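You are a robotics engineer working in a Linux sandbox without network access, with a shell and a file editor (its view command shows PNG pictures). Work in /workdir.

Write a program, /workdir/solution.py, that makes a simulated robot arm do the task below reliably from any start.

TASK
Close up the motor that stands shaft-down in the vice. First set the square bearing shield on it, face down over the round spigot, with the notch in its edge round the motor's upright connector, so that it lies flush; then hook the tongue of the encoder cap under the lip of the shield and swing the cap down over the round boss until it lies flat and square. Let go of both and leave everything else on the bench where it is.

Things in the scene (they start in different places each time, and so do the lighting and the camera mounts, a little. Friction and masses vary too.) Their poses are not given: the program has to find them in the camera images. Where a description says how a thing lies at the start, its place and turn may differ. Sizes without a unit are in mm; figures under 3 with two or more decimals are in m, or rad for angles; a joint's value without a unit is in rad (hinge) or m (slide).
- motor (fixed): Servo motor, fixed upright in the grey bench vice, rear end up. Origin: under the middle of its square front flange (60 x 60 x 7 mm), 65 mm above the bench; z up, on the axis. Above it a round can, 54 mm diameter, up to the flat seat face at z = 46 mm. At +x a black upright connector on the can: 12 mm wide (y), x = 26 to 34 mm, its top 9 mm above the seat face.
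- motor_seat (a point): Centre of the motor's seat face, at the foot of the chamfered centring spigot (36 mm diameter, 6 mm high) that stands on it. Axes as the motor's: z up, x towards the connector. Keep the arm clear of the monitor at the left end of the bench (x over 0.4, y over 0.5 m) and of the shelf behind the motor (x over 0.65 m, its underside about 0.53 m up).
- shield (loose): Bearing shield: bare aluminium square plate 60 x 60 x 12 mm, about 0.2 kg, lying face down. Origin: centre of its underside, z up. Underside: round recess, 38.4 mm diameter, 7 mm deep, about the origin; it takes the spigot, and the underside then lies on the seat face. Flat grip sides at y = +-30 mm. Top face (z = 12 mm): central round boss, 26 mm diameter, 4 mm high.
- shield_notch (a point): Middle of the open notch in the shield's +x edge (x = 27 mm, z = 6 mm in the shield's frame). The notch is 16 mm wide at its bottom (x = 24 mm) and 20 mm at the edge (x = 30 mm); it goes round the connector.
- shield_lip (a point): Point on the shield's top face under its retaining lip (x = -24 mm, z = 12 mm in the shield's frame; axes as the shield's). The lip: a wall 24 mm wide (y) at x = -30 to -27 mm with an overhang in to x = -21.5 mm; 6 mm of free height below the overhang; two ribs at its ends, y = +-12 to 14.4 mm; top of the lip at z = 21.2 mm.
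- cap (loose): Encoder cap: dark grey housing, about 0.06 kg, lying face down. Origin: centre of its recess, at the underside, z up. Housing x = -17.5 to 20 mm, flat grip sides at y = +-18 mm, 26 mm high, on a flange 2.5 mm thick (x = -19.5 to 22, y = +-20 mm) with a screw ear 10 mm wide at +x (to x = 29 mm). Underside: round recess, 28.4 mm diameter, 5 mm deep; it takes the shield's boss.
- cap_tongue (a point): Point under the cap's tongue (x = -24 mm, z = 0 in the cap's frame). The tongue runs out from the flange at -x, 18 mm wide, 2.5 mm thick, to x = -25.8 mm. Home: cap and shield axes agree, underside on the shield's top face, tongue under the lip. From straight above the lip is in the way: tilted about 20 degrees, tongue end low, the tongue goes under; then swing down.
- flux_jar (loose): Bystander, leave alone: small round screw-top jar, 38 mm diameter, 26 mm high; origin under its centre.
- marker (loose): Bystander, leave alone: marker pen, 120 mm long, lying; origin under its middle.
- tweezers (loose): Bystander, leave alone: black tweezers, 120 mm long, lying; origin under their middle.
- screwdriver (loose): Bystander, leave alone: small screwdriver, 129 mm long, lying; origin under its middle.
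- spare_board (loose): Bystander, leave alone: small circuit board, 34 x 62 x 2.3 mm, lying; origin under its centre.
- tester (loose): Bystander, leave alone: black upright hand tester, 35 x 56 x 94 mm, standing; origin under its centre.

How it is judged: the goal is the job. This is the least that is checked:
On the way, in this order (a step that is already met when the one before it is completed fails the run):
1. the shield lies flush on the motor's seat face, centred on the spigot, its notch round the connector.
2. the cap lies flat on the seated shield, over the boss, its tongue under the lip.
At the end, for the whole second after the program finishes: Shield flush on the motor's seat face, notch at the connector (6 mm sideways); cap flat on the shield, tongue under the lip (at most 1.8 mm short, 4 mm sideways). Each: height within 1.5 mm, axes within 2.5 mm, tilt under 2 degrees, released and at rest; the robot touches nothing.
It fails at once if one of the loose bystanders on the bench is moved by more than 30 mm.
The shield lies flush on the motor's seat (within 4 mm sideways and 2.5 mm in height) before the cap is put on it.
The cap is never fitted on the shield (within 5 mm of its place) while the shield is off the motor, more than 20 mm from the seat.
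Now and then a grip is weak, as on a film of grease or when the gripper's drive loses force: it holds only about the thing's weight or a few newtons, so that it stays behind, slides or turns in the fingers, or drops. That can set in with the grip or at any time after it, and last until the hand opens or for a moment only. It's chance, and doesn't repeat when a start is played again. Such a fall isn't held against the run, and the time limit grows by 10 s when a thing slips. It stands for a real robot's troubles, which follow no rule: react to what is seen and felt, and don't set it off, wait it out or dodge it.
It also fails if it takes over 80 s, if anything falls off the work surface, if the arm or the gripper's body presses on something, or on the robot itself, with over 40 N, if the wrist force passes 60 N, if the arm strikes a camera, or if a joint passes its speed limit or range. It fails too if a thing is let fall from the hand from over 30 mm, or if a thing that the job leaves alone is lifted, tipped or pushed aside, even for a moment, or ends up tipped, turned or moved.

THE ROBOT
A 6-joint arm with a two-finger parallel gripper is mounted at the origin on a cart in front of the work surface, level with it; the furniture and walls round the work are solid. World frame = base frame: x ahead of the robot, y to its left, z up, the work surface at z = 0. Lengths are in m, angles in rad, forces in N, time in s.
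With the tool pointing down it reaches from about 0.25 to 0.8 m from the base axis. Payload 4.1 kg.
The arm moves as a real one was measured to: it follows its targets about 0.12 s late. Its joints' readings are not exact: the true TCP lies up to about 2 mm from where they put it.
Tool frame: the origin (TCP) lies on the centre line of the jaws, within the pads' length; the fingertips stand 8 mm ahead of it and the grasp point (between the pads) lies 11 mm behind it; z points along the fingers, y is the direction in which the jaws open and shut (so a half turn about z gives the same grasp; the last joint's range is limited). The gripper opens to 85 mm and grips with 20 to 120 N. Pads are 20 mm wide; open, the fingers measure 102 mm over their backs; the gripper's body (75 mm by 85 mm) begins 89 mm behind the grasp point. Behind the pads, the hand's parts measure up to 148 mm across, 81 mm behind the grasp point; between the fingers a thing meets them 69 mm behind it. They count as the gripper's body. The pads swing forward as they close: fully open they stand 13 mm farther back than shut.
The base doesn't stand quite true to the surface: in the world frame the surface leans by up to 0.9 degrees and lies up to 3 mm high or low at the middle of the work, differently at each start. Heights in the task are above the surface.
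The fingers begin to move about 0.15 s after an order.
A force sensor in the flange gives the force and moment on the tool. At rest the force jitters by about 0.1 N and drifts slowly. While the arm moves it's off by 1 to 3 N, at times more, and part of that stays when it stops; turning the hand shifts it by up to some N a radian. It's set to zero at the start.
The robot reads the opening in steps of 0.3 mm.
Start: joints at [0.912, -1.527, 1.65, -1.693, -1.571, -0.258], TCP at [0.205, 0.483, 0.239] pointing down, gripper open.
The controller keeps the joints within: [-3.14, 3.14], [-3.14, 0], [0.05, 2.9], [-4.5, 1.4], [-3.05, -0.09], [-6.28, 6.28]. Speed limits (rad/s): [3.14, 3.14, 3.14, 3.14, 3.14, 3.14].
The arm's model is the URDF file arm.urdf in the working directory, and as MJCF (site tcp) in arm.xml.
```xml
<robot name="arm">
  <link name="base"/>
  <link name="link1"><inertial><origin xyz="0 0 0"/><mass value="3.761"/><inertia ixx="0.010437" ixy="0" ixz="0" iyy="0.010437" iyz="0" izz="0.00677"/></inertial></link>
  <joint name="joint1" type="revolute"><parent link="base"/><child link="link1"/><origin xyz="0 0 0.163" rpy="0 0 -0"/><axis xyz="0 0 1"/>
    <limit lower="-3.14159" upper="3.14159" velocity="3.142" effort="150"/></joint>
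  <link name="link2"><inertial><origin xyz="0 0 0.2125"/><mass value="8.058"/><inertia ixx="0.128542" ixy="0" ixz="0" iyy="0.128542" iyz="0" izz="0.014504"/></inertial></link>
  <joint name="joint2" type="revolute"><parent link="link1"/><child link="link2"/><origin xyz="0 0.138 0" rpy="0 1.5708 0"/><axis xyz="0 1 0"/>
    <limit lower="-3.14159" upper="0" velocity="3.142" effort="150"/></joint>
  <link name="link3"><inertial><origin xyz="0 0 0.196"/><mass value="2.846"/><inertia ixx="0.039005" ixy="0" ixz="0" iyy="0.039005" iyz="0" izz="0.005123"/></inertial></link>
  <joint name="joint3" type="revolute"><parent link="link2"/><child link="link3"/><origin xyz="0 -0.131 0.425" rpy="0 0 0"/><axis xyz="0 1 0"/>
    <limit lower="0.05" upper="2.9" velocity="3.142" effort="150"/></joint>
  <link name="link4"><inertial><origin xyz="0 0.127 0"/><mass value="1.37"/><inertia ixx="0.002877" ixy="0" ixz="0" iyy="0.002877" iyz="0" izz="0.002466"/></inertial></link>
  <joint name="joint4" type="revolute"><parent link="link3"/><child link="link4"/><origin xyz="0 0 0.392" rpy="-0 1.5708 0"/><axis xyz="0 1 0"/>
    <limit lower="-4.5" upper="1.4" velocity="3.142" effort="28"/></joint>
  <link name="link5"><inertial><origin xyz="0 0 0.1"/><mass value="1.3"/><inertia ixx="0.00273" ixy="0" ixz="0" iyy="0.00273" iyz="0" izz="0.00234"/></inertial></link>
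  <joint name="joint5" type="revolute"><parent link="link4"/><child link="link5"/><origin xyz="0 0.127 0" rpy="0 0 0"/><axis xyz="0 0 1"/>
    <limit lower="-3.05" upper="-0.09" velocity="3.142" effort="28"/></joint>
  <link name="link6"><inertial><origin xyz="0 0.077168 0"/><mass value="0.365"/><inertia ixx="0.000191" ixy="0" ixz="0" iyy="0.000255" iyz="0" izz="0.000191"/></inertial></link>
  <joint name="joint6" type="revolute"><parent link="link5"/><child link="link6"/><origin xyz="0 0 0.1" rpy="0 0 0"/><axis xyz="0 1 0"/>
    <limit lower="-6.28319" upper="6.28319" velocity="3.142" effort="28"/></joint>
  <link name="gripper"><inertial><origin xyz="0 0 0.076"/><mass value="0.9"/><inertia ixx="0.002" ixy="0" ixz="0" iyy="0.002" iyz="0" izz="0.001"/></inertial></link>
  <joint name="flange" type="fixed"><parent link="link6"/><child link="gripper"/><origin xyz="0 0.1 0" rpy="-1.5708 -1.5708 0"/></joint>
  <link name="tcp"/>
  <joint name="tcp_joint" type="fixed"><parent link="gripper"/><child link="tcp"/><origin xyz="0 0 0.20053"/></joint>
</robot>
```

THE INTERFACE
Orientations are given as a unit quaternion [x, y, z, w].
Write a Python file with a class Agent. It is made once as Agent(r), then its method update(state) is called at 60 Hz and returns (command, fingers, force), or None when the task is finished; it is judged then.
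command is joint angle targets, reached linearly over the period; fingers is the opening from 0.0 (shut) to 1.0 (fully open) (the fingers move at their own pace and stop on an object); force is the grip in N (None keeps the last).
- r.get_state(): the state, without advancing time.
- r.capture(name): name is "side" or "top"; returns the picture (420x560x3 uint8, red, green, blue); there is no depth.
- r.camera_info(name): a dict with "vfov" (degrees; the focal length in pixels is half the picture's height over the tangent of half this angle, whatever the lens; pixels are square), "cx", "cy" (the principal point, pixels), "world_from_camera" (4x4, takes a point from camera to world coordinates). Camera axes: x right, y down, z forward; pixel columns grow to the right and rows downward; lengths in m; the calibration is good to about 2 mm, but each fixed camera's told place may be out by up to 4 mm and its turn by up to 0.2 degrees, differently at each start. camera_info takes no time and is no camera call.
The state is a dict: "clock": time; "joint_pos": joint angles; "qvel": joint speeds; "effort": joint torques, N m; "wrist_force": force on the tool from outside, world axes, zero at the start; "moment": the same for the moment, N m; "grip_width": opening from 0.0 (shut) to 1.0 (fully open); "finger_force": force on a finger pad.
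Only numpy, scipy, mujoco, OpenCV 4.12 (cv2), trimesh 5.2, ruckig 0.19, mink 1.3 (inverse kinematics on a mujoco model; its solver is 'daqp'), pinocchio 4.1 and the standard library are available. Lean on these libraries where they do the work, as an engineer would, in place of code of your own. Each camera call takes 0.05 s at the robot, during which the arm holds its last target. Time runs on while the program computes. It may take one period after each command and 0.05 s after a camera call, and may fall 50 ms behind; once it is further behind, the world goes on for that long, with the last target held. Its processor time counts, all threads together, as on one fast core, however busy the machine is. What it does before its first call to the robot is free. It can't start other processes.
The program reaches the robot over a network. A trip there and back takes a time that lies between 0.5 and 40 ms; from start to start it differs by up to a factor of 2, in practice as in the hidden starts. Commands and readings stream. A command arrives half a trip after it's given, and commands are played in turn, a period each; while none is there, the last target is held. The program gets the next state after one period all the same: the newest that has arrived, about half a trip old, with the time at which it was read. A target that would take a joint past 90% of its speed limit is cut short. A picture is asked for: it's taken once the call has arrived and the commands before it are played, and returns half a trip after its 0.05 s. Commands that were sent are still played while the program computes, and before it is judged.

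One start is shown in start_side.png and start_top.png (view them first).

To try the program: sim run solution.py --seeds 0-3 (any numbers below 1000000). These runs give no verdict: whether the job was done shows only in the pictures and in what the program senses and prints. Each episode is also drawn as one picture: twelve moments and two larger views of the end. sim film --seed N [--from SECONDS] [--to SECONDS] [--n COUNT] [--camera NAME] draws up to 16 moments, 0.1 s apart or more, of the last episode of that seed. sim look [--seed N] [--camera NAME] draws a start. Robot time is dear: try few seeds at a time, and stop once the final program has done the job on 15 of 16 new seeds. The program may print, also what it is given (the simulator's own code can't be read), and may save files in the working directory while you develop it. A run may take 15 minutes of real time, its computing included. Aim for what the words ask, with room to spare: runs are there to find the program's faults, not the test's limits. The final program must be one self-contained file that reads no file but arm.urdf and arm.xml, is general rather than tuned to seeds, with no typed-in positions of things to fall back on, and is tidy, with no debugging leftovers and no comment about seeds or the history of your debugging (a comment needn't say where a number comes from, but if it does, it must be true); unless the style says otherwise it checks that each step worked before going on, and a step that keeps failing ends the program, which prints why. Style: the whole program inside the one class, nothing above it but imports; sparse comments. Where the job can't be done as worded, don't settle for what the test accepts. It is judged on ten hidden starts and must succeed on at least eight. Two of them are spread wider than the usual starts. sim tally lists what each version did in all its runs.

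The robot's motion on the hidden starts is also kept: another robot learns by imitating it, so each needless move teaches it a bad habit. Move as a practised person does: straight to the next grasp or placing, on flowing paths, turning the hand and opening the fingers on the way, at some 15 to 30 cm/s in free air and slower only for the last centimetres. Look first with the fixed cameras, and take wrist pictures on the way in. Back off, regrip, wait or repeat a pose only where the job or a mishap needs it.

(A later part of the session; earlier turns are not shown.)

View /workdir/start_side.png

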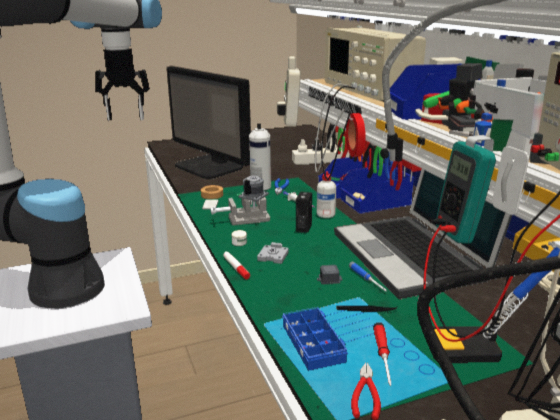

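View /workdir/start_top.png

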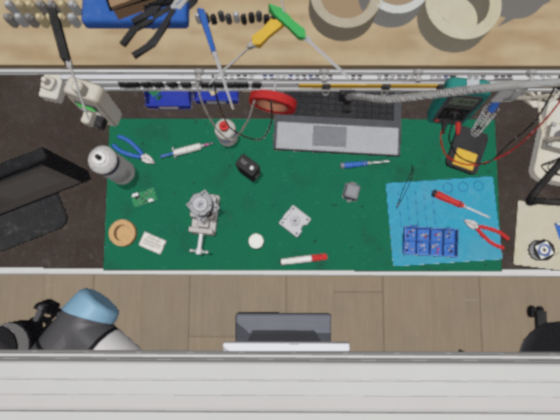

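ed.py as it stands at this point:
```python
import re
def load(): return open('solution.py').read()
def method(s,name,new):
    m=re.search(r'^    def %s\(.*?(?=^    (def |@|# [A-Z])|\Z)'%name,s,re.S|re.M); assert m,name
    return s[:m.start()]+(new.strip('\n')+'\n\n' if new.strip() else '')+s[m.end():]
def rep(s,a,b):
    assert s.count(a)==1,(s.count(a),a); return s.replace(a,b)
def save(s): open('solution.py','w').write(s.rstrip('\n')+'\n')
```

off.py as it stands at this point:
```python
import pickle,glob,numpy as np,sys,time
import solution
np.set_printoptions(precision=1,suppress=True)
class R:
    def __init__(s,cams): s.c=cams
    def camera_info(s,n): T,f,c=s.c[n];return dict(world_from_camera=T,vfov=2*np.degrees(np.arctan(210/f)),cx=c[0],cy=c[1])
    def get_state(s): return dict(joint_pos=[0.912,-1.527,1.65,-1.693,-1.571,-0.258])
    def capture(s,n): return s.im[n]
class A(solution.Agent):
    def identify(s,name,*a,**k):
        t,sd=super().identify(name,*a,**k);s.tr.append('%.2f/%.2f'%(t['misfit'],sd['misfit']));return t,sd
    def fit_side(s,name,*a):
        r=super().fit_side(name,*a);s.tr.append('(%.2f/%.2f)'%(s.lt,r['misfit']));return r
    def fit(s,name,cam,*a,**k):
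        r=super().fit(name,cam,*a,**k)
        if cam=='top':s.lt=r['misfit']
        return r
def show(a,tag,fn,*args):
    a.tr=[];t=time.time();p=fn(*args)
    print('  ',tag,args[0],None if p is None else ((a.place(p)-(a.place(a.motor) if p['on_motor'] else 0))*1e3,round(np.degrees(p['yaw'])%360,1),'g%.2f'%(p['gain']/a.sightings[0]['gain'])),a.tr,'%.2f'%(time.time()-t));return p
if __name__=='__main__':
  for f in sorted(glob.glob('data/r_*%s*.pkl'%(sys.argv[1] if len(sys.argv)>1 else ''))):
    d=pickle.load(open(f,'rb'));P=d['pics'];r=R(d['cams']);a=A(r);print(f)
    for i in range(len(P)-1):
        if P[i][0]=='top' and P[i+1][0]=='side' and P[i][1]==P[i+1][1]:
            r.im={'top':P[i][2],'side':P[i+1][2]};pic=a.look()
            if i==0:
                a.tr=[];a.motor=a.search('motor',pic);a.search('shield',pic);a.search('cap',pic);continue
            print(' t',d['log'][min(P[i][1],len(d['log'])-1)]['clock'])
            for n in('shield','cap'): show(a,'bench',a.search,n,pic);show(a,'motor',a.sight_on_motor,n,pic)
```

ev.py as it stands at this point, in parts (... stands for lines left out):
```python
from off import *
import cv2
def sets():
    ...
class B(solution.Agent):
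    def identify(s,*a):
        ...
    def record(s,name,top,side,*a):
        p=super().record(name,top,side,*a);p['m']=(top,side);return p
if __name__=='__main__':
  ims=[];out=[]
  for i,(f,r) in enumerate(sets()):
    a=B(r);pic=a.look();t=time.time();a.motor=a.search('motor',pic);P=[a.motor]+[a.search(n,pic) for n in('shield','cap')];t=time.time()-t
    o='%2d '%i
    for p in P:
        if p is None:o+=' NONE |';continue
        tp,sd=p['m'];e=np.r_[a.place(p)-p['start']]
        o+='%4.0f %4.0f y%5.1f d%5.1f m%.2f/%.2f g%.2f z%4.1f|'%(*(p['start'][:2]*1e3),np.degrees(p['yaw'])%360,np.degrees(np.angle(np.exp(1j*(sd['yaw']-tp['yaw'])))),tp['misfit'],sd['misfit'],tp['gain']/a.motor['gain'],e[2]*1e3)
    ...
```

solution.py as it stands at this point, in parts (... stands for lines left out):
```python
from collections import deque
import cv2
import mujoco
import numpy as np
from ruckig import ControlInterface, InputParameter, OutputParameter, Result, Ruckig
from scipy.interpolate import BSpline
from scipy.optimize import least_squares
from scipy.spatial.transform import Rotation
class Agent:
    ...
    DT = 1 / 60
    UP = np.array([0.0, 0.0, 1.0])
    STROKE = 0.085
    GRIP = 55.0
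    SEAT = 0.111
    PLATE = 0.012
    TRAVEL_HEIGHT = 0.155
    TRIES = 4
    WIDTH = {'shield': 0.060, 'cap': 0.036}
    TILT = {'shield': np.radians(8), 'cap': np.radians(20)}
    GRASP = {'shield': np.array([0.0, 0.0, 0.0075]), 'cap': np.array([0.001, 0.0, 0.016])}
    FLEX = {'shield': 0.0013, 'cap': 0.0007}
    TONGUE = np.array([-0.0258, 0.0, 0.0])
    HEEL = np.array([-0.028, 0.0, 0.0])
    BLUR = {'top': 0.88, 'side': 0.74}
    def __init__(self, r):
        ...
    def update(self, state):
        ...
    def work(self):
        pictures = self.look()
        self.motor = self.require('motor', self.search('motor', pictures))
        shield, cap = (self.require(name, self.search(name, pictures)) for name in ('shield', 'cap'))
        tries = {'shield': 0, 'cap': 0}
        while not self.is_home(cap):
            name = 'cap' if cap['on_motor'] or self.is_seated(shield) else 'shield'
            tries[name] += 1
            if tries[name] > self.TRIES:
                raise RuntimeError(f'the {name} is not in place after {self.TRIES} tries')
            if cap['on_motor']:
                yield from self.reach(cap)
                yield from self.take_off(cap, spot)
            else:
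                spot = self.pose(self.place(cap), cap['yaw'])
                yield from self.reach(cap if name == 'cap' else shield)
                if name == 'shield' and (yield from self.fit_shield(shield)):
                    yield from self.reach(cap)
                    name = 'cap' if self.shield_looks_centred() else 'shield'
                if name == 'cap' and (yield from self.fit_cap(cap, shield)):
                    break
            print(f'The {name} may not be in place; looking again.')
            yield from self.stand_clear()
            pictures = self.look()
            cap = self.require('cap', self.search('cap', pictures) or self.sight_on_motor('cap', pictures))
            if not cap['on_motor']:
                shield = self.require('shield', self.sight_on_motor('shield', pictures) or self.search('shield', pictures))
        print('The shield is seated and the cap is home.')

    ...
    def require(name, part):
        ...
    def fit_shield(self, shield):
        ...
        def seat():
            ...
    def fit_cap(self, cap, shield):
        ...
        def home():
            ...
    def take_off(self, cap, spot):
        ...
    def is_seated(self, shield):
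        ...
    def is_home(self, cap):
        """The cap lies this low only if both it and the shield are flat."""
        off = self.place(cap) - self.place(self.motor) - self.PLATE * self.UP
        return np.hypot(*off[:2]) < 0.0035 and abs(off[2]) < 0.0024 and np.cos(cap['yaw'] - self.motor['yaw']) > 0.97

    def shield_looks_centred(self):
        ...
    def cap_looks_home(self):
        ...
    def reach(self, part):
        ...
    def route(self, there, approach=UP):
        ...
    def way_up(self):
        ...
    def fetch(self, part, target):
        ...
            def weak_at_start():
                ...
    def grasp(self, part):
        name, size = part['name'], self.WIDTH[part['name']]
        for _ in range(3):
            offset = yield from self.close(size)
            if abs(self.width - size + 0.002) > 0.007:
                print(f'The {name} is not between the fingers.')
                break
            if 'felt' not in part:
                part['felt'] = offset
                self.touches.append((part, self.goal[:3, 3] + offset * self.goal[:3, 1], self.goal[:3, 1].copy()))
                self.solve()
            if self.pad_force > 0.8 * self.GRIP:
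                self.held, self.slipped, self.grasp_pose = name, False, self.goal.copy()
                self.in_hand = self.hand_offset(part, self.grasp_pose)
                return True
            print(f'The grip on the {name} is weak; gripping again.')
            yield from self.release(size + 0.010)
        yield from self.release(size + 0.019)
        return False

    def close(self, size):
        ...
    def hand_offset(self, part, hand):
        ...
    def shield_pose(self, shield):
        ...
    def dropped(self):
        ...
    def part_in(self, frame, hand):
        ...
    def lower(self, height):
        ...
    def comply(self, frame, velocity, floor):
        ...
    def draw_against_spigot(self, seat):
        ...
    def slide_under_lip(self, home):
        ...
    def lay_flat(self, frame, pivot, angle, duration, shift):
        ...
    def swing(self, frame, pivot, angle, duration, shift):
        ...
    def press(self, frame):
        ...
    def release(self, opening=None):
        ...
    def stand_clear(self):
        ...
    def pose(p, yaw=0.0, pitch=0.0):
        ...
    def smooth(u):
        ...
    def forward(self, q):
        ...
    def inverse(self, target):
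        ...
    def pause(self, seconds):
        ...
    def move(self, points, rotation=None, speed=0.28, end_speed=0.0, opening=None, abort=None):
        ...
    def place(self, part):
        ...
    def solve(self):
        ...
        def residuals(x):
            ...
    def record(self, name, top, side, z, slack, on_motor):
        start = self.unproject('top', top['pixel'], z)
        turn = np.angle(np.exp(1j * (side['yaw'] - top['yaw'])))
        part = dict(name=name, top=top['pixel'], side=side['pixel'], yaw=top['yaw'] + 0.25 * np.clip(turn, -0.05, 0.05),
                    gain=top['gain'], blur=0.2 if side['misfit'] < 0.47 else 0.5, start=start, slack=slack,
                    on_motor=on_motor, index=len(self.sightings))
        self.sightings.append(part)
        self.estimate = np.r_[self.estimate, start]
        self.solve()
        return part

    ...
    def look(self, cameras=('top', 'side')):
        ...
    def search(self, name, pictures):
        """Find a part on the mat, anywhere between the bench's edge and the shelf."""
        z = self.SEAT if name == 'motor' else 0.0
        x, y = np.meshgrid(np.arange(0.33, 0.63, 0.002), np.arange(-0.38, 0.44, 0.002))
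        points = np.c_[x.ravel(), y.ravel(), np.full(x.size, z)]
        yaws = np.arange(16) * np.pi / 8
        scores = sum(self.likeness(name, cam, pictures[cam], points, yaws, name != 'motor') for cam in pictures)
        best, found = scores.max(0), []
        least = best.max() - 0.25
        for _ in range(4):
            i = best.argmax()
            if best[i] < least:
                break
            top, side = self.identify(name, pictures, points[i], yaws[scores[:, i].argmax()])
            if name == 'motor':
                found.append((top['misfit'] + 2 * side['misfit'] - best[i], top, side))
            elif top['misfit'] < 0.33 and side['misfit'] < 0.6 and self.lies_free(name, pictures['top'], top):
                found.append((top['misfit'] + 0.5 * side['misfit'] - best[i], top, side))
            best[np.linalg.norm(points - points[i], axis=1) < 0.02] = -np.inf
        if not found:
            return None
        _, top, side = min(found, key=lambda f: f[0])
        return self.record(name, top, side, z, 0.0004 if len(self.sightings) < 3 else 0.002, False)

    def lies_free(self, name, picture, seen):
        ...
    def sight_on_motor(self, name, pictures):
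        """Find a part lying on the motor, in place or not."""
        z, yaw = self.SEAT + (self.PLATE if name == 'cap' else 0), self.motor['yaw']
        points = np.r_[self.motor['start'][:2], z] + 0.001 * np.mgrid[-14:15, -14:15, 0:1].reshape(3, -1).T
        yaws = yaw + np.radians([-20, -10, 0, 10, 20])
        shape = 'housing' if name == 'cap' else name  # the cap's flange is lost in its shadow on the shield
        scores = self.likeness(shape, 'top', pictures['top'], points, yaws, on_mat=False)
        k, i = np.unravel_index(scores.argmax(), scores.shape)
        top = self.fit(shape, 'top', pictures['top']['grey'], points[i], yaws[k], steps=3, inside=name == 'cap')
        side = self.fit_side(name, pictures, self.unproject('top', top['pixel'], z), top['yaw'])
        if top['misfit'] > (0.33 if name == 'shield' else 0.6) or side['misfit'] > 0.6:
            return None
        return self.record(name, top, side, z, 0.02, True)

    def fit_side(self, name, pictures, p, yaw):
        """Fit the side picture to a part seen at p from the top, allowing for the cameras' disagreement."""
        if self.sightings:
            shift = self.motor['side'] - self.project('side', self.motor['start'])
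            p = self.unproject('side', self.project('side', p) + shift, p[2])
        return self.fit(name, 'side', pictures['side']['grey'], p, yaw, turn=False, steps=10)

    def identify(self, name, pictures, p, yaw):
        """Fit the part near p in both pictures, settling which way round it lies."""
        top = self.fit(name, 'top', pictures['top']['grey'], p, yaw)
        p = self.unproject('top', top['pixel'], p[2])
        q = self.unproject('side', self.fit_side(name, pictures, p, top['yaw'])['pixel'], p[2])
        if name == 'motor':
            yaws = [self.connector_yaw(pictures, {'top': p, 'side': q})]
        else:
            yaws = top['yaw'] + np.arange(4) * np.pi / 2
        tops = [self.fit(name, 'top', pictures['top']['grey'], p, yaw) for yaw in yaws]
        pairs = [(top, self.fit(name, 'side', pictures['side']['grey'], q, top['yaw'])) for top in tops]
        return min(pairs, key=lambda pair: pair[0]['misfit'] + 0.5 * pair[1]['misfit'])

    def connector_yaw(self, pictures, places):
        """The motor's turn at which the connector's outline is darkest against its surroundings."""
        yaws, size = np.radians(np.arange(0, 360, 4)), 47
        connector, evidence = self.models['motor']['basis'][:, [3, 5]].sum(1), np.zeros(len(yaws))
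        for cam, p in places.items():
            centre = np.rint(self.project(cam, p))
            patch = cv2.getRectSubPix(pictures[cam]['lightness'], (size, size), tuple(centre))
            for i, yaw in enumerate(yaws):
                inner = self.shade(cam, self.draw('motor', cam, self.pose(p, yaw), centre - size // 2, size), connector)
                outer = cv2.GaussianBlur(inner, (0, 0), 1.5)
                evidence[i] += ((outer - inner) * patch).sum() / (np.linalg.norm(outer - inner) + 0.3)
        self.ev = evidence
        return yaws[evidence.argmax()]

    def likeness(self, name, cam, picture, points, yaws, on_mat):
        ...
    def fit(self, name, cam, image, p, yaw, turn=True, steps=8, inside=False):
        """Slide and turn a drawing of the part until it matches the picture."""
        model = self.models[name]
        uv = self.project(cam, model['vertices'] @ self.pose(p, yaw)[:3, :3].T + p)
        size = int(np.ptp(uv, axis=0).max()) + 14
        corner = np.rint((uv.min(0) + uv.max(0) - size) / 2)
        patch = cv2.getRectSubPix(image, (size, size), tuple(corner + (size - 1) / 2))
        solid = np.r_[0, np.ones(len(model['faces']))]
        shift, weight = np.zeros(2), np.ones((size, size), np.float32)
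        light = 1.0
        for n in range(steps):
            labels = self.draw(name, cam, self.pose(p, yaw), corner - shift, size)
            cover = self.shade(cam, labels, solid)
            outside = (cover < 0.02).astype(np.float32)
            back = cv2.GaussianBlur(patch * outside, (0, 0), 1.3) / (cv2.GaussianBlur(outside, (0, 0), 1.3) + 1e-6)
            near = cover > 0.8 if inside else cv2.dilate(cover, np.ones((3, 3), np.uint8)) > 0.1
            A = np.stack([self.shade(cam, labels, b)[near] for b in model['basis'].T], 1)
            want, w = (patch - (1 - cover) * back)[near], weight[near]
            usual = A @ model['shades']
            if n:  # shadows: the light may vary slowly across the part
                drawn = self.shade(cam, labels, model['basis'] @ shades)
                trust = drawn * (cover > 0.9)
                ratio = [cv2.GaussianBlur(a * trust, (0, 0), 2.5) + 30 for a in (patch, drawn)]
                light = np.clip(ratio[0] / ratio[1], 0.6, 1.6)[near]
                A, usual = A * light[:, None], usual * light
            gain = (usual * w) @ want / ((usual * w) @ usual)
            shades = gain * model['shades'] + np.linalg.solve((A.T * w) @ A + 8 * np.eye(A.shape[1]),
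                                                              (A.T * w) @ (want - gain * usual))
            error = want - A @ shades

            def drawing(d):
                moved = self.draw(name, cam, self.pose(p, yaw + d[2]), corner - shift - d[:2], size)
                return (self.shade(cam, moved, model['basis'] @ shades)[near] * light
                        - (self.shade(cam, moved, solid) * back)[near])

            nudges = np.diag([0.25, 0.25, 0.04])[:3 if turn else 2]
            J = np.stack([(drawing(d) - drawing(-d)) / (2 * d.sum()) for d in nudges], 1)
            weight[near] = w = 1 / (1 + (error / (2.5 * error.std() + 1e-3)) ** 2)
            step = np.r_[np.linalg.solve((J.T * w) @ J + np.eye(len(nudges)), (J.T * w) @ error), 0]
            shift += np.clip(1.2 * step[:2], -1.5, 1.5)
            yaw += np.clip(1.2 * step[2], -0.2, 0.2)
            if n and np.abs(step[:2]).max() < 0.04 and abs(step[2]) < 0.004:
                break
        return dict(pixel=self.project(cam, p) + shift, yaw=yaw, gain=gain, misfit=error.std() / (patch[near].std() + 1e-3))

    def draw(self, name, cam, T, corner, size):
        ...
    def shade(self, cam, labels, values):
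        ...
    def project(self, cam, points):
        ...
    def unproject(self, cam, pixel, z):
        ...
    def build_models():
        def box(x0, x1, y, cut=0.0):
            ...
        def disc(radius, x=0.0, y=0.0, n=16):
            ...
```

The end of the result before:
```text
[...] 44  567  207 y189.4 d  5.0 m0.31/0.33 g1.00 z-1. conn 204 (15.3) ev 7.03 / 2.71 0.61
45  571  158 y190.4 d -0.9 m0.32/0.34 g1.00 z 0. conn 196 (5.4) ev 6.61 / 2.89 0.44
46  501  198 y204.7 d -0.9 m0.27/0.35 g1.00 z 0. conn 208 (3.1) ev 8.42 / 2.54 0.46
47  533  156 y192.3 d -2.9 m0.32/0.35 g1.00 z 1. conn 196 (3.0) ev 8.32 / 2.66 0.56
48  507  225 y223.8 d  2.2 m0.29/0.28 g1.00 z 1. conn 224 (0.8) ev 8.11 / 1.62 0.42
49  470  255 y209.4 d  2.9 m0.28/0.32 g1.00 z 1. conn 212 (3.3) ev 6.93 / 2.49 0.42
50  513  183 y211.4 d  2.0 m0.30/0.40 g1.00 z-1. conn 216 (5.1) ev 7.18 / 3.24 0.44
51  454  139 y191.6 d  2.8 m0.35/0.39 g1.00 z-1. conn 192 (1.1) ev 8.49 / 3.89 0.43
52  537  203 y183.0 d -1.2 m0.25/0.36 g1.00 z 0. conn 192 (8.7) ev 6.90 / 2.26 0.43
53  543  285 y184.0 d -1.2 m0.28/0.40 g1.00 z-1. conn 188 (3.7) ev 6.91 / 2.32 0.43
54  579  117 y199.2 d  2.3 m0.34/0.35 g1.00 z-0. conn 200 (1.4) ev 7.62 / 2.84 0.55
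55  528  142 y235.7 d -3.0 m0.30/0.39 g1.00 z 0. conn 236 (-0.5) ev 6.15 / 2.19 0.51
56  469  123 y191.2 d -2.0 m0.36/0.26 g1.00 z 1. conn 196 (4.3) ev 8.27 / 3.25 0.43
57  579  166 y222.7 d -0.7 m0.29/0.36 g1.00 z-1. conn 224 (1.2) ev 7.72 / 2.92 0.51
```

```bash
cd /workdir; python - <<'E'
from ed import *
s=load()
s=rep(s,"yaws = [self.connector_yaw(pictures, {'top': p, 'side': q})]","yaws = self.connector_yaw(pictures, {'top': p, 'side': q}) + np.radians([-10, 0, 10])")
s=rep(s,"        self.ev = evidence\n","")
save(s)
E
cat > ev2.py <<'E'
from ev import *
ims=[];E=[]
for i,(f,r) in enumerate(sets()):
    a=B(r);pic=a.look();a.motor=a.search('motor',pic);P=[a.motor]+[a.search(n,pic) for n in('shield','cap')]
    res=np.array([p['side']-a.project('side',p['start']) for p in P]);E.append(res[0]-res[1:].mean(0))
    m=a.motor;c=np.rint(m['side']).astype(int)+[0,5];h=19;S=5
    im=cv2.resize((255*(r.im['side'][c[1]-h:c[1]+h,c[0]-h:c[0]+h]/255)**.7).astype('u1'),None,fx=S,fy=S,interpolation=cv2.INTER_CUBIC)
    T=a.pose(a.unproject('side',m['side'],.111),m['yaw'])
    for q in[[18*np.cos(t),18*np.sin(t),6] for t in np.arange(8)*np.pi/4]+[[30,30,-39],[30,-30,-39],[-30,30,-39],[-30,-30,-39],[30,0,9]]:
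        u=(a.project('side',T[:3,:3]@q/1e3+T[:3,3])-c+h+.5)*S;cv2.circle(im,tuple(u.astype(int)),1,(255,0,0),-1)
    cv2.putText(im,'%d %.1f %.1f'%(i,*E[-1]),(2,14),0,.5,(255,255,0));ims.append(im)
ims+=[ims[0]*0]*(-len(ims)%10);print(np.mean(E,0)*100,np.std(E,0)*100)
cv2.imwrite('f.png',np.vstack([np.hstack(ims[i:i+10]) for i in range(0,len(ims),10)])[...,::-1])
E
python ev2.py; python off.py | grep -v "bench.*None\|cap None"
```

View /workdir/f.png

```text
[-17.   11.2] [ 55.6 103.9]
data/r_1799217896_551_284.pkl
data/r_1799217920_497_218.pkl
 t 13.8833
   motor shield (array([-2.4, -0.3,  6.4]), np.float64(181.2), 'g1.06') ['(0.17/0.51)'] 0.03
   bench cap (array([392. ,  80.1,   4.3]), np.float64(249.0), 'g1.30') ['(0.31/0.36)', '0.31/0.34', '(0.44/0.34)', '0.35/0.21', '(0.49/0.59)', '0.48/0.55'] 0.34
 t 16.275
   motor shield (array([-1.5,  0.8,  0.1]), np.float64(181.0), 'g1.06') ['(0.18/0.29)'] 0.02
   bench cap (array([563.9, -23.7,   0.3]), np.float64(242.5), 'g0.93') ['(0.15/0.17)', '0.16/0.19'] 0.15
 t 29.7167
   motor shield None ['(0.35/0.51)'] 0.02
   bench cap (array([392.1,  80.9,   4.1]), np.float64(243.8), 'g1.31') ['(0.31/0.37)', '0.31/0.35', '(0.48/0.58)', '0.45/0.56'] 0.26
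   motor cap (array([ 1.1,  1.1, 12.3]), np.float64(181.6), 'g1.04') ['(0.23/0.33)'] 0.02
data/r_1799218076_551_284.pkl
 t 24.4417
   motor shield None ['(0.54/0.50)'] 0.02
   bench cap (array([448.9, 103.4,   3.8]), np.float64(241.4), 'g1.47') ['(0.31/0.38)', '0.30/0.36', '(0.22/0.39)', '0.21/0.42', '(0.39/0.49)', '0.36/0.44', '(0.36/0.55)', '0.36/0.48'] 0.43
   motor cap (array([ 1.4,  0.4, 13.5]), np.float64(220.8), 'g1.03') ['(0.22/0.31)'] 0.02
data/r_1799218117_497_218.pkl
 t 23.3
   motor shield None ['(0.51/0.49)'] 0.02
   bench cap (array([391.7,  80.2,   4.1]), np.float64(248.3), 'g1.31') ['(0.30/0.38)', '0.30/0.36', '(0.50/0.58)', '0.44/0.58'] 0.26
   motor cap (array([ 5.8,  1.5, 16.1]), np.float64(179.3), 'g0.92') ['(0.23/0.38)'] 0.02
data/r_1799218428_433_236.pkl
 t 22.775
   motor shield None ['(0.56/0.59)'] 0.02
   bench cap (array([408.9,  33.7,   1.9]), np.float64(241.3), 'g1.21') ['(0.30/0.36)', '0.30/0.36', '(0.21/0.62)', '0.21/0.62'] 0.25
   motor cap (array([-0.1, -0.5, 13.3]), np.float64(202.7), 'g1.09') ['(0.23/0.47)'] 0.02
data/r_1799218428_497_218.pkl
 t 22.65
   motor shield None ['(0.36/0.50)'] 0.02
   bench cap (array([391.8,  80.6,   4.1]), np.float64(245.0), 'g1.29') ['(0.31/0.36)', '0.30/0.34', '(0.48/0.59)', '0.44/0.54'] 0.27
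   motor cap (array([ 0.6,  1.2, 12.4]), np.float64(179.9), 'g1.05') ['(0.24/0.34)'] 0.02
data/r_1799218428_523_277.pkl
 t 23.5167
   motor shield None ['(0.57/0.56)'] 0.02
   bench cap (array([473.1,  66.8,   1.1]), np.float64(164.4), 'g1.13') ['(0.30/0.35)', '0.29/0.33'] 0.18
   motor cap (array([-0.8,  0.3, 13.5]), np.float64(214.8), 'g1.04') ['(0.18/0.36)'] 0.02
data/r_1799218428_551_284.pkl
 t 24.65
   motor shield None ['(0.54/0.50)'] 0.02
   bench cap (array([448.9, 103.4,   3.5]), np.float64(240.2), 'g1.51') ['(0.31/0.38)', '0.30/0.37', '(0.22/0.39)', '0.22/0.42', '(0.39/0.50)', '0.37/0.44', '(0.37/0.56)', '0.37/0.50'] 0.42
   motor cap (array([ 0.9,  0.1, 13.4]), np.float64(223.0), 'g1.03') ['(0.22/0.31)'] 0.02
data/r_1799218560_521_293.pkl
 t 23.7833
   motor shield None ['(0.53/0.53)'] 0.02
   bench cap (array([392.2,  61.6,   3.2]), np.float64(238.2), 'g1.17') ['(0.31/0.42)', '0.30/0.42'] 0.18
   motor cap (array([-1.6, -0.3, 14. ]), np.float64(215.7), 'g1.06') ['(0.16/0.37)'] 0.02
data/r_1799218560_533_197.pkl
 t 24.875
   motor shield None ['(0.37/0.56)'] 0.02
   bench cap (array([410.2,  68.6,   4.2]), np.float64(234.3), 'g1.07') ['(0.39/0.36)', '0.31/0.33', '(0.47/0.59)', '0.44/0.58', '(0.42/0.66)', '0.38/0.55'] 0.37
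   motor cap (array([ 0.3, -0.2, 13.4]), np.float64(184.0), 'g1.05') ['(0.22/0.40)'] 0.03
data/r_1799218560_567_210.pkl
 t 23.0417
   motor shield None ['(0.47/0.55)'] 0.02
   bench cap (array([462.1,  67.9,   1.7]), np.float64(164.6), 'g0.98') ['(0.31/0.35)', '0.31/0.32', '(0.45/0.55)', '0.37/0.56', '(0.36/0.57)', '0.35/0.56'] 0.35
   motor cap (array([-0.4, -1.8, 14.1]), np.float64(185.7), 'g1.02') ['(0.19/0.46)'] 0.03
data/r_1799218561_475_193.pkl
 t 23.775
   motor shield None ['(0.50/0.47)'] 0.02
   bench cap (array([438.5,  41.3,   2.3]), np.float64(148.8), 'g0.98') ['(0.39/0.40)', '0.31/0.34', '(0.22/0.41)', '0.20/0.45', '(0.27/0.42)', '0.25/0.45'] 0.37
   motor cap (array([ 0.7,  0.9, 14.2]), np.float64(200.4), 'g1.04') ['(0.23/0.33)'] 0.02
 t 24.3167
   motor shield None ['(0.51/0.48)'] 0.02
   bench cap (array([439.7,  42. ,   2.8]), np.float64(160.5), 'g0.95') ['(0.33/0.37)', '0.30/0.34', '(0.27/0.41)', '0.25/0.44'] 0.27
   motor cap (array([ 0.8,  0.9, 14.3]), np.float64(200.1), 'g1.04') ['(0.21/0.32)'] 0.02
data/r_1799218585_553_294.pkl
 t 23.9
   motor shield None ['(0.60/0.58)'] 0.02
   bench cap (array([470.6,  92.8,  -0.2]), np.float64(160.4), 'g1.02') ['(0.31/0.39)', '0.31/0.34', '(0.22/0.42)', '0.21/0.42', '(0.36/0.63)', '0.34/0.62'] 0.34
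   motor cap (array([ 1.4, -0.3, 13.9]), np.float64(215.9), 'g1.10') ['(0.17/0.39)'] 0.02
data/r_1799218587_492_259.pkl
 t 27.25
   motor shield None ['(0.50/0.50)'] 0.02
   bench cap (array([451.4,  87.5,   0.4]), np.float64(163.6), 'g1.06') ['(0.30/0.33)', '0.31/0.32'] 0.18
   motor cap (array([ 0.3,  0.2, 12. ]), np.float64(235.3), 'g1.08') ['(0.19/0.45)'] 0.02
data/r_1799218592_553_173.pkl
 t 22.7583
   motor shield None ['(0.47/0.38)'] 0.02
   bench cap (array([460.3, 109.9,   5.4]), np.float64(242.3), 'g1.41') ['(0.30/0.35)', '0.29/0.35', '(0.43/0.38)', '0.42/0.47', '(0.30/0.41)', '0.27/0.47', '(0.34/0.54)', '0.36/0.49'] 0.42
   motor cap (array([ 0.9, -0.5, 13.6]), np.float64(212.4), 'g1.04') ['(0.29/0.40)'] 0.02
data/r_1799218593_459_152.pkl
 t 22.1167
   motor shield None ['(0.35/0.40)'] 0.02
   bench cap (array([458.4,  48.1,   0.1]), np.float64(156.0), 'g1.30') ['(0.31/0.41)', '0.30/0.35', '(0.56/0.42)', '0.43/0.40', '(0.21/0.39)', '0.21/0.40'] 0.35
   motor cap (array([ 0.5, -0.5, 11.8]), np.float64(181.7), 'g1.00') ['(0.36/0.36)'] 0.02
data/r_1799218676_536_203.pkl
 t 10.4417
   motor shield (array([ 6.9, -2.1,  0.5]), np.float64(191.0), 'g0.93') ['(0.21/0.39)'] 0.02
   bench cap (array([564.2, -25. ,  -0.1]), np.float64(203.5), 'g1.13') ['(0.10/0.14)', '0.10/0.14'] 0.16
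 t 27.2917
   motor shield None ['(0.51/0.56)'] 0.02
   bench cap (array([470.2, 100.4,   3.8]), np.float64(235.4), 'g1.37') ['(0.29/0.37)', '0.29/0.35', '(0.50/0.46)', '0.44/0.47'] 0.27
   motor cap (array([-2.6, -0.8, 14. ]), np.float64(183.6), 'g1.08') ['(0.20/0.42)'] 0.02
data/r_1799218676_542_285.pkl
 t 10.5417
   motor shield (array([ 6.2, -0.8,  1.3]), np.float64(191.9), 'g0.94') ['(0.22/0.42)'] 0.02
   bench cap (array([ 505.1, -106.7,    1.1]), np.float64(197.1), 'g1.21') ['(0.12/0.14)', '0.13/0.13'] 0.16
 t 28.6083
   motor shield None ['(0.62/0.61)'] 0.02
   bench cap (array([440.9,  68.5,   2. ]), np.float64(243.5), 'g1.22') ['(0.30/0.34)', '0.30/0.34'] 0.18
   motor cap (array([-3.5, -0.8, 13.8]), np.float64(182.9), 'g1.04') ['(0.17/0.46)'] 0.02
data/r_1799218807_579_116.pkl
data/r_1799218810_528_142.pkl
 t 15.0833
   motor shield (array([ 0.2, -0.8,  0.1]), np.float64(235.6), 'g0.93') ['(0.28/0.34)'] 0.02
   bench cap (array([452.3, -17.1,   1.6]), np.float64(184.2), 'g0.83') ['(0.09/0.24)', '0.09/0.23', '(0.39/0.40)', '0.31/0.37'] 0.25
   motor cap (array([ 7.4,  9.4, -1.9]), np.float64(231.8), 'g1.38') ['(0.50/0.54)'] 0.03
data/r_1799218832_470_120.pkl
 t 11.7833
   motor shield (array([7. , 0.6, 5.2]), np.float64(172.1), 'g1.11') ['(0.22/0.38)'] 0.03
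   bench cap (array([ 524.7, -215. ,   -1.4]), np.float64(223.0), 'g1.08') ['(0.13/0.15)', '0.13/0.15'] 0.14
   motor cap (array([ -7. , -12.8,  12.8]), np.float64(171.5), 'g1.46') ['(0.52/0.46)'] 0.02
 t 18.8917
   motor shield (array([ 1.6, -1.3,  6.4]), np.float64(171.9), 'g1.14') ['(0.22/0.35)'] 0.03
   bench cap (array([ 524.6, -214.6,   -1.4]), np.float64(222.8), 'g1.08') ['(0.13/0.14)', '0.13/0.14'] 0.15
 t 26.0833
   motor shield (array([ 2. , -1.5,  6.3]), np.float64(169.4), 'g1.13') ['(0.25/0.36)'] 0.03
   bench cap (array([ 524.7, -214.6,   -1.4]), np.float64(222.5), 'g1.09') ['(0.13/0.13)', '0.13/0.14'] 0.16
 t 33.2333
   motor shield (array([ 1.8, -1.8,  6.3]), np.float64(169.7), 'g1.13') ['(0.24/0.35)'] 0.03
   bench cap (array([ 524.6, -214.7,   -1.4]), np.float64(222.5), 'g1.08') ['(0.13/0.14)', '0.13/0.15'] 0.17
data/r_1799218881_578_166.pkl
 t 22.9333
   motor shield None ['(0.48/0.52)'] 0.02
   bench cap (array([412.7,  98.8,   3.6]), np.float64(240.4), 'g1.36') ['(0.30/0.35)', '0.30/0.35'] 0.18
   motor cap (array([-0.4, -0.2, 13.9]), np.float64(224.8), 'g0.98') ['(0.26/0.45)'] 0.02
 t 23.3333
   motor shield None ['(0.48/0.52)'] 0.02
   bench cap (array([413.3,  98.2,   3.5]), np.float64(253.9), 'g1.37') ['(0.30/0.35)', '0.30/0.34'] 0.18
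   motor cap (array([-0.5,  0. , 13.7]), np.float64(224.4), 'g0.98') ['(0.24/0.45)'] 0.02
```

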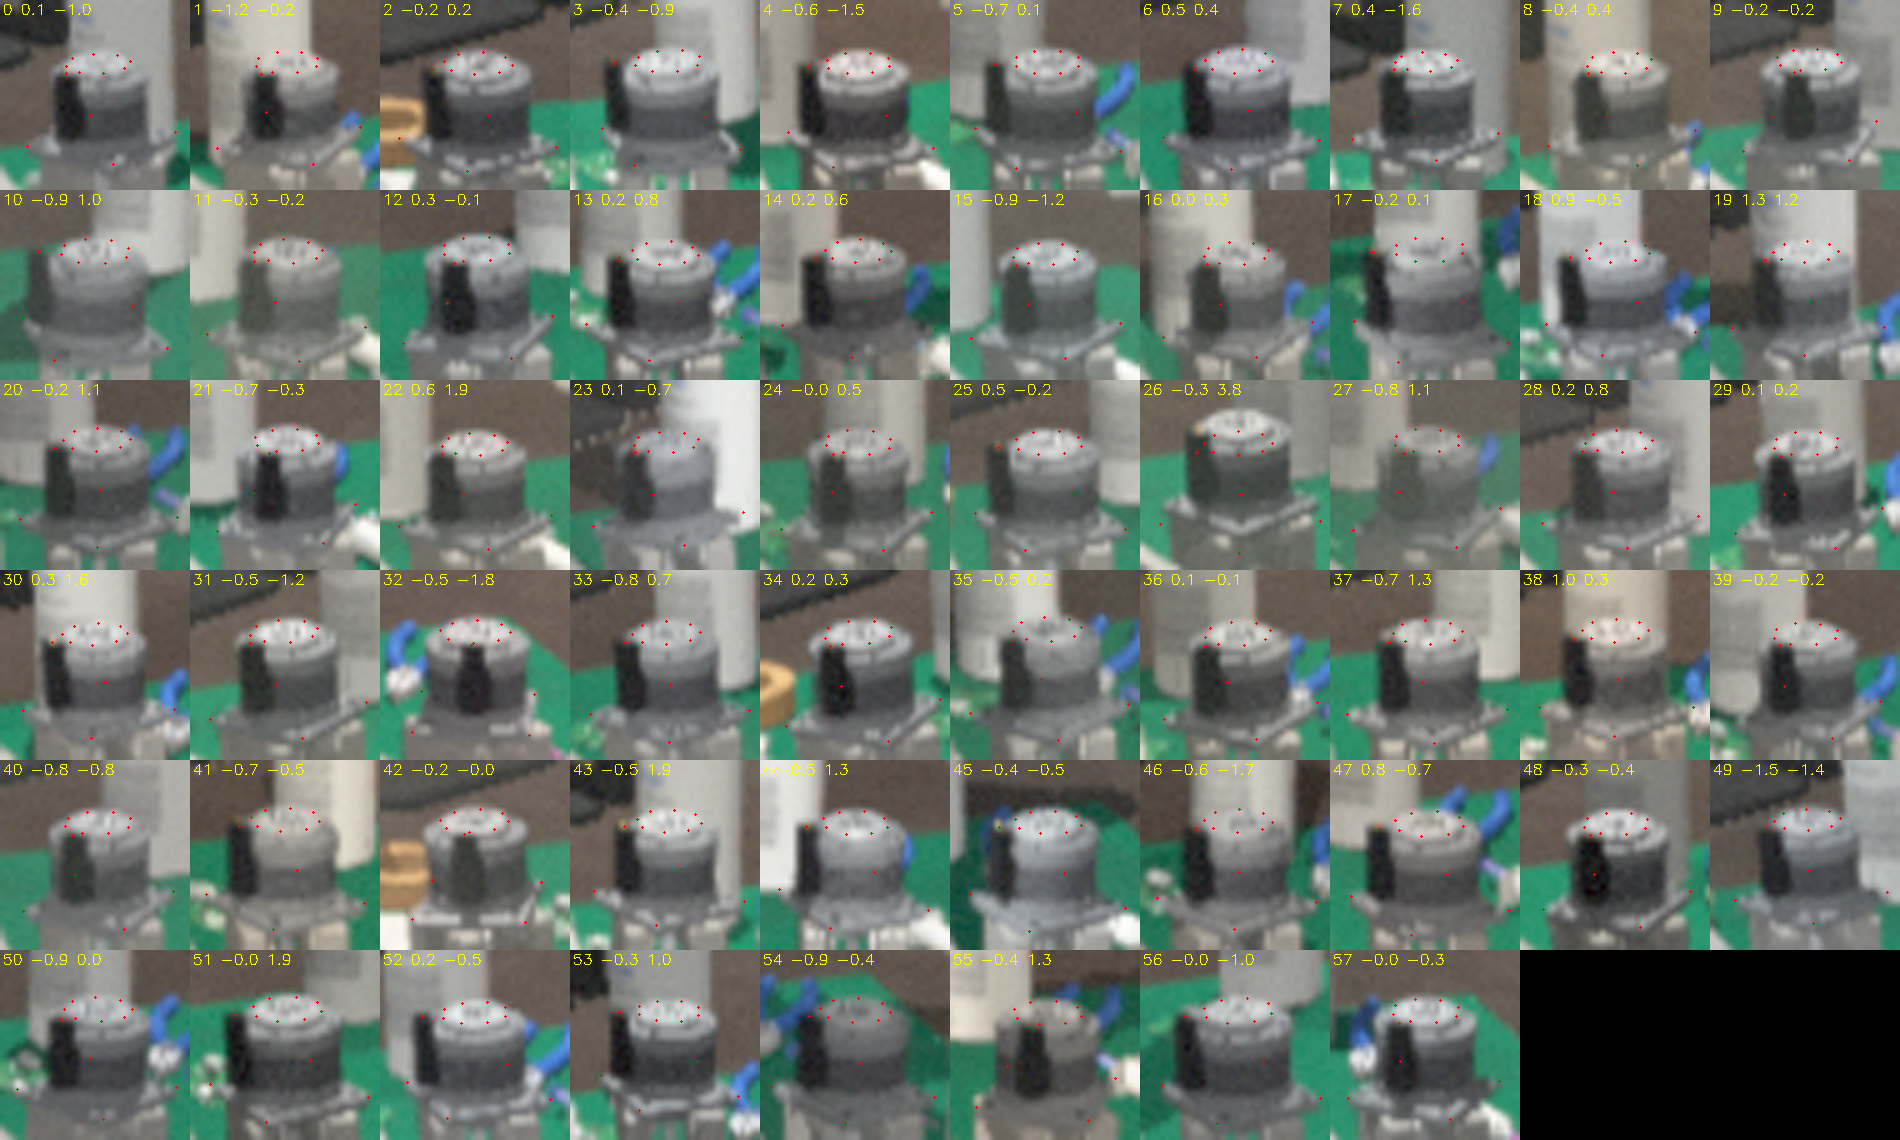

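```bash
cd /workdir; python - <<'E'
from ed import *
s=load()
s=method(s,'fit_side','''
    def fit_side(self, name, pictures, p, yaw):
        """Fit the side picture to a part seen at p from the top, allowing for the cameras' disagreement."""
        if name == 'motor':
            shifts = 2.5 * np.mgrid[-1:2, -1:2].reshape(2, -1).T
        else:
            shifts = self.motor['side'] - self.project('side', self.motor['start']) + [[0, -1.5], [0, 1.5]]
        starts = [self.unproject('side', self.project('side', p) + shift, p[2]) for shift in shifts]
        return min((self.fit(name, 'side', pictures['side']['grey'], q, yaw, turn=False) for q in starts),
                   key=lambda seen: seen['misfit'])
''')
s=rep(s,"""        q = self.unproject('side', self.fit_side(name, pictures, p, top['yaw'])['pixel'], p[2])
        if name == 'motor':
            yaws = self.connector_yaw(pictures, {'top': p, 'side': q}) + np.radians([-10, 0, 10])
""","""        q = self.unproject('side', self.fit_side(name, pictures, p, top['yaw'])['pixel'], p[2])
        if name == 'motor':
            yaws = self.connector_yaw(pictures, {'top': p, 'side': q}) + np.radians([-10, 0, 10])
""")
s=rep(s,"elif top['misfit'] < 0.33 and side['misfit'] < 0.6 and self.lies_free(name, pictures['top'], top):","elif top['misfit'] < 0.28 and side['misfit'] < 0.6 and self.is_loose_part(name, pictures['top'], top):")
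s=method(s,'lies_free','''
    def is_loose_part(self, name, picture, seen):
        """A part has mat round it, and after the first look it can only lie on what was mat or a part then."""
        p, angles = self.unproject('top', seen['pixel'], 0), np.arange(24) * np.pi / 12
        ring = self.WIDTH[name] * np.c_[np.cos(angles), np.sin(angles), 0 * angles]
        around, under = (tuple(np.rint(self.project('top', p + k * ring)).astype(int).T[::-1]) for k in (0.8, 0.3))
        if picture['mat'][around].mean() < 0.4:
            return False
        return (len(self.sightings) < 3 or self.first_mat[under].mean() > 0.4
                or any(np.linalg.norm(p - part['start']) < 0.035 for part in self.sightings[1:3]))
''')
s=rep(s,"        self.motor = self.require('motor'","        self.first_mat = pictures['top']['mat']\n        self.motor = self.require('motor'")
s=rep(s,"self.sight_on_motor('shield', pictures) or self.search('shield', pictures)","self.search('shield', pictures) or self.sight_on_motor('shield', pictures)")
s=rep(s,"if top['misfit'] > (0.33 if name == 'shield' else 0.6) or side['misfit'] > 0.6:","if top['misfit'] > 0.45 or side['misfit'] > 0.6:")
s=rep(s,"abs(off[2]) < 0.0024","-0.002 < off[2] < 0.0027")
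s=rep(s,"if 'felt' not in part:","if 'felt' not in part and not part['on_motor']:")
s=rep(s,"gain=top['gain'], ","");s=rep(s,"yaw=yaw, gain=gain, ","yaw=yaw, ")
save(s)
s=open('off.py').read().replace(",'g%.2f'%(p['gain']/a.sightings[0]['gain'])","").replace("a.tr=[];a.motor=a.search('motor',pic);a.search('shield',pic);a.search('cap',pic);continue","""a.tr=[];a.first_mat=pic['top']['mat'];a.motor=a.search('motor',pic);a.search('shield',pic);a.search('cap',pic)
                if a.sight_on_motor('shield',pic): print('  bare motor taken for shield',a.tr[-1])
                continue""")
s=s.replace("    for i in range(len(P)-1):\n","""    for i in range(len(P)-1):
        if i>1 and (P[i][0]!='side' or P[i-1][1]!=P[i][1]) and (P[i][0]=='side' or P[i+1][1]!=P[i][1]):
            r.im={P[i][0]:P[i][2]};ok=a.cap_looks_home() if P[i][0]=='side' else a.shield_looks_centred();print('  QUICK',P[i][0],ok,a.lf)
""").replace("        if cam=='top':s.lt","        s.lf=(r['pixel']-s.project(cam,a[1])).round(2).tolist(),round(float(r['misfit']),2)\n        if cam=='top':s.lt")
open('off.py','w').write(s)
s=open('ev.py').read().replace(" g%.2f","").replace("tp['gain']/a.motor['gain'],","")
import re
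s=re.sub(r"    e=a.motor\['m'\].*\n.*\n","",s);open('ev.py','w').write(s)
E
python off.py > o.txt; grep -c . o.txt; grep "bench.*array\|bare" o.txt | cut -c1-110; grep QUICK o.txt | sort; grep "motor cap (" o.txt | cut -c1-90; python ev.py | cut -c1-150 | awk '{print}' > o2.txt; grep -c NONE o2.txt; cut -d'|' -f1,4 o2.txt | paste - -
```

```text
222
  bare motor taken for shield (0.40/0.36)
  bare motor taken for shield (0.34/0.42)
   bench cap (array([562.3, -21.9,   0.5]), np.float64(242.6)) ['(0.15/0.17)', '0.16/0.18'] 0.16
  bare motor taken for shield (0.40/0.36)
  bare motor taken for shield (0.34/0.42)
  bare motor taken for shield (0.37/0.43)
  bare motor taken for shield (0.34/0.42)
  bare motor taken for shield (0.37/0.38)
  bare motor taken for shield (0.40/0.36)
  bare motor taken for shield (0.42/0.44)
  bare motor taken for shield (0.37/0.38)
  bare motor taken for shield (0.43/0.39)
  bare motor taken for shield (0.39/0.39)
  bare motor taken for shield (0.43/0.39)
  bare motor taken for shield (0.39/0.52)
  bare motor taken for shield (0.39/0.39)
  bare motor taken for shield (0.34/0.32)
  bare motor taken for shield (0.41/0.45)
   bench cap (array([565.3, -27.3,  -0.3]), np.float64(203.4)) ['(0.10/0.15)', '0.10/0.14'] 0.16
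  bare motor taken for shield (0.44/0.40)
   bench cap (array([ 503.8, -105.5,    1.1]), np.float64(197.1)) ['(0.12/0.13)', '0.13/0.13'] 0.16
  bare motor taken for shield (0.34/0.40)
   bench cap (array([451.7, -17.1,   1.4]), np.float64(183.8)) ['(0.09/0.22)', '0.09/0.25', '(0.39/0.39)', '0.
  bare motor taken for shield (0.38/0.29)
   bench cap (array([ 524.4, -214.5,   -1.3]), np.float64(222.9)) ['(0.13/0.15)', '0.13/0.15'] 0.15
   bench cap (array([ 524.4, -214.5,   -1.3]), np.float64(222.7)) ['(0.13/0.14)', '0.13/0.15'] 0.17
   bench cap (array([ 524.5, -214.5,   -1.4]), np.float64(222.6)) ['(0.13/0.14)', '0.13/0.14'] 0.17
   bench cap (array([ 524.6, -214.7,   -1.4]), np.float64(222.6)) ['(0.13/0.15)', '0.13/0.14'] 0.16
  bare motor taken for shield (0.40/0.53)
  QUICK side False ([-0.31, -1.29], 0.49)
  QUICK side True ([-0.03, -0.35], 0.4)
  QUICK side True ([-0.19, -0.34], 0.42)
  QUICK side True ([-0.32, -0.41], 0.35)
  QUICK side True ([-0.4, -0.57], 0.32)
  QUICK side True ([-0.61, -0.32], 0.41)
  QUICK side True ([-1.3, -0.24], 0.42)
  QUICK side True ([0.15, -0.58], 0.41)
  QUICK side True ([0.22, -0.07], 0.4)
  QUICK side True ([0.39, -0.51], 0.44)
  QUICK side True ([0.44, -0.31], 0.34)
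  QUICK side True ([0.51, 0.03], 0.38)
  QUICK side True ([0.59, -0.32], 0.35)
  QUICK side True ([0.77, -0.66], 0.39)
  QUICK side True ([0.83, -0.84], 0.29)
  QUICK side True ([0.93, -0.74], 0.28)
  QUICK top True ([-0.02, 0.32], 0.15)
  QUICK top True ([-0.09, 0.64], 0.22)
  QUICK top True ([-0.1, 0.5], 0.17)
  QUICK top True ([-0.3, 0.32], 0.2)
  QUICK top True ([-0.46, 0.54], 0.15)
  QUICK top True ([-0.49, 0.52], 0.16)
  QUICK top True ([0.01, 0.37], 0.18)
  QUICK top True ([0.06, -0.06], 0.16)
  QUICK top True ([0.06, 0.4], 0.18)
  QUICK top True ([0.1, -0.14], 0.15)
  QUICK top True ([0.1, 0.28], 0.19)
  QUICK top True ([0.11, 0.21], 0.2)
  QUICK top True ([0.13, 0.39], 0.19)
  QUICK top True ([0.22, 0.33], 0.2)
  QUICK top True ([0.27, 0.72], 0.14)
  QUICK top True ([0.41, 0.67], 0.2)
  QUICK top True ([0.42, 0.36], 0.16)
  QUICK top True ([0.44, -0.06], 0.31)
   motor cap (array([ 1.2,  0.7, 12.8]), np.float64(181.5)) ['(0.23/0.34)'] 0.03
   motor cap (array([ 1.3,  0.3, 14.1]), np.float64(220.8)) ['(0.22/0.31)'] 0.02
   motor cap (array([ 5.7,  1.3, 16.7]), np.float64(179.3)) ['(0.23/0.35)'] 0.03
   motor cap (array([-0.2, -0.5, 13.4]), np.float64(202.7)) ['(0.23/0.45)'] 0.03
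   motor cap (array([ 0.5,  1.1, 12.6]), np.float64(180.2)) ['(0.23/0.34)'] 0.02
   motor cap (array([-0.8,  0.2, 13.6]), np.float64(213.7)) ['(0.17/0.36)'] 0.02
   motor cap (array([ 0.9, -0.1, 14.1]), np.float64(223.0)) ['(0.22/0.30)'] 0.02
   motor cap (array([-1.5, -0.2, 13.9]), np.float64(215.6)) ['(0.17/0.36)'] 0.03
   motor cap (array([ 0.2, -0.2, 13.6]), np.float64(182.2)) ['(0.26/0.41)'] 0.03
   motor cap (array([-0.4, -1.7, 13.8]), np.float64(185.8)) ['(0.20/0.44)'] 0.03
   motor cap (array([ 0.8,  0.7, 14.3]), np.float64(198.6)) ['(0.22/0.33)'] 0.03
   motor cap (array([ 0.8,  0.8, 14. ]), np.float64(200.8)) ['(0.21/0.33)'] 0.03
   motor cap (array([ 1.3, -0.2, 13.9]), np.float64(216.7)) ['(0.17/0.41)'] 0.03
   motor cap (array([ 0.6,  0. , 12.4]), np.float64(235.2)) ['(0.20/0.47)'] 0.03
   motor cap (array([ 0.9, -0.4, 13.4]), np.float64(212.4)) ['(0.29/0.39)'] 0.02
   motor cap (array([ 0.5, -0.7, 11.6]), np.float64(181.8)) ['(0.34/0.35)'] 0.03
   motor cap (array([-2.5, -0.7, 13.9]), np.float64(183.3)) ['(0.20/0.38)'] 0.03
   motor cap (array([-3.4, -0.9, 13.7]), np.float64(182.9)) ['(0.17/0.45)'] 0.03
   motor cap (array([-0.3, -0.2, 14. ]), np.float64(224.3)) ['(0.24/0.44)'] 0.03
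   motor cap (array([-0.6, -0.2, 14. ]), np.float64(223.6)) ['(0.26/0.44)'] 0.03
0
 0  524  277 y215.0 d  0.9 m0.28/0.30 z 1.5| 0.61	 1  552  285 y223.4 d  3.0 m0.28/0.35 z-1.2| 0.66
 2  434  236 y201.8 d  6.7 m0.31/0.39 z-1.6| 0.64	 3  498  218 y179.9 d -0.7 m0.30/0.33 z 2.0| 0.61
 4  568  211 y185.0 d -1.8 m0.27/0.33 z 2.4| 0.59	 5  534  198 y183.4 d -2.1 m0.33/0.41 z-0.0| 0.67
 6  476  193 y200.5 d -1.0 m0.31/0.28 z 0.8| 0.58	 7  522  293 y215.6 d  0.8 m0.28/0.33 z 2.6| 0.81
 8  553  295 y217.1 d -0.9 m0.29/0.30 z-1.6| 0.60	 9  493  260 y238.5 d  2.0 m0.28/0.31 z-0.4| 0.60
10  460  153 y178.7 d  0.3 m0.35/0.28 z-0.8| 0.61	11  554  173 y213.9 d  1.3 m0.30/0.36 z 1.2| 0.86
12  454  162 y231.6 d  0.8 m0.36/0.30 z 1.2| 0.70	13  516  177 y195.7 d -1.2 m0.32/0.38 z 0.3| 0.63
14  554  221 y200.4 d -2.1 m0.24/0.27 z-0.9| 0.60	15  573  211 y217.4 d  1.6 m0.31/0.42 z 1.7| 0.61
16  540  237 y219.0 d -2.0 m0.31/0.34 z-0.0| 0.86	17  487  138 y183.6 d -0.4 m0.33/0.32 z 0.1| 0.62
18  535  218 y192.4 d -3.7 m0.30/0.38 z 1.5| 0.62	19  527  269 y203.2 d -0.6 m0.28/0.33 z-0.9| 0.64
20  523  159 y203.7 d  2.8 m0.29/0.35 z 0.6| 0.64	21  553  194 y231.6 d -1.5 m0.27/0.27 z 1.4| 0.59
22  565  196 y214.5 d  1.8 m0.29/0.34 z-0.1| 0.83	23  499  254 y218.9 d -2.2 m0.29/0.33 z 1.0| 1.31
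24  499  193 y226.1 d  1.2 m0.29/0.33 z-1.4| 0.56	25  464  232 y190.2 d -2.1 m0.32/0.34 z-0.3| 0.60
26  487  211 y207.3 d  1.4 m0.29/0.34 z 2.3| 0.64	27  543  177 y227.1 d  0.1 m0.27/0.32 z 0.1| 0.63
28  496  262 y213.1 d  2.9 m0.32/0.36 z-2.9| 0.59	29  516  224 y225.8 d  0.3 m0.28/0.40 z-1.3| 0.57
30  534  261 y200.4 d  3.4 m0.25/0.30 z-1.3| 0.59	31  468  237 y216.6 d  2.9 m0.29/0.30 z-0.0| 0.61
32  584  149 y245.5 d  0.7 m0.31/0.40 z-0.5| 0.64	33  485  205 y206.0 d  3.1 m0.32/0.33 z-2.5| 0.64
34  448  213 y226.3 d  2.2 m0.28/0.34 z-1.3| 0.61	35  530  194 y211.6 d  5.6 m0.30/0.36 z-0.9| 0.62
36  529  212 y215.9 d  3.8 m0.27/0.35 z 0.9| 0.60	37  475  192 y212.0 d  0.8 m0.30/0.33 z-2.4| 0.59
38  526  236 y204.5 d -1.5 m0.29/0.32 z 0.4| 0.60	39  546  223 y222.8 d  2.6 m0.27/0.33 z-0.3| 0.60
40  477  201 y226.4 d  2.6 m0.27/0.32 z 0.0| 0.60	41  485  197 y198.9 d  1.1 m0.29/0.34 z-0.3| 0.73
42  416  213 y245.3 d  0.5 m0.28/0.35 z-0.8| 0.60	43  524  287 y197.2 d -2.9 m0.28/0.35 z-2.7| 0.61
44  567  207 y189.3 d  2.4 m0.31/0.33 z-1.0| 0.98	45  571  158 y190.3 d -1.2 m0.32/0.34 z 0.0| 0.65
46  501  198 y204.6 d -0.8 m0.26/0.35 z 0.8| 0.65	47  533  156 y192.5 d -2.2 m0.32/0.35 z 1.0| 0.76
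48  507  225 y223.7 d  2.4 m0.30/0.27 z 1.4| 0.57	49  470  255 y209.4 d  3.8 m0.28/0.32 z 1.7| 0.58
50  513  183 y211.9 d  3.2 m0.30/0.38 z-1.0| 0.59	51  454  139 y191.4 d  2.5 m0.35/0.38 z-1.6| 0.63
52  537  203 y183.2 d -0.8 m0.26/0.35 z 0.7| 0.66	53  543  285 y184.1 d -0.5 m0.28/0.40 z-1.4| 0.60
54  579  117 y198.3 d -0.5 m0.34/0.35 z-0.0| 0.89	55  528  142 y235.6 d -3.0 m0.30/0.39 z 0.2| 0.71
56  469  123 y191.4 d -2.3 m0.34/0.25 z 1.6| 0.62	57  579  166 y222.9 d -0.9 m0.29/0.36 z-1.2| 0.81
```

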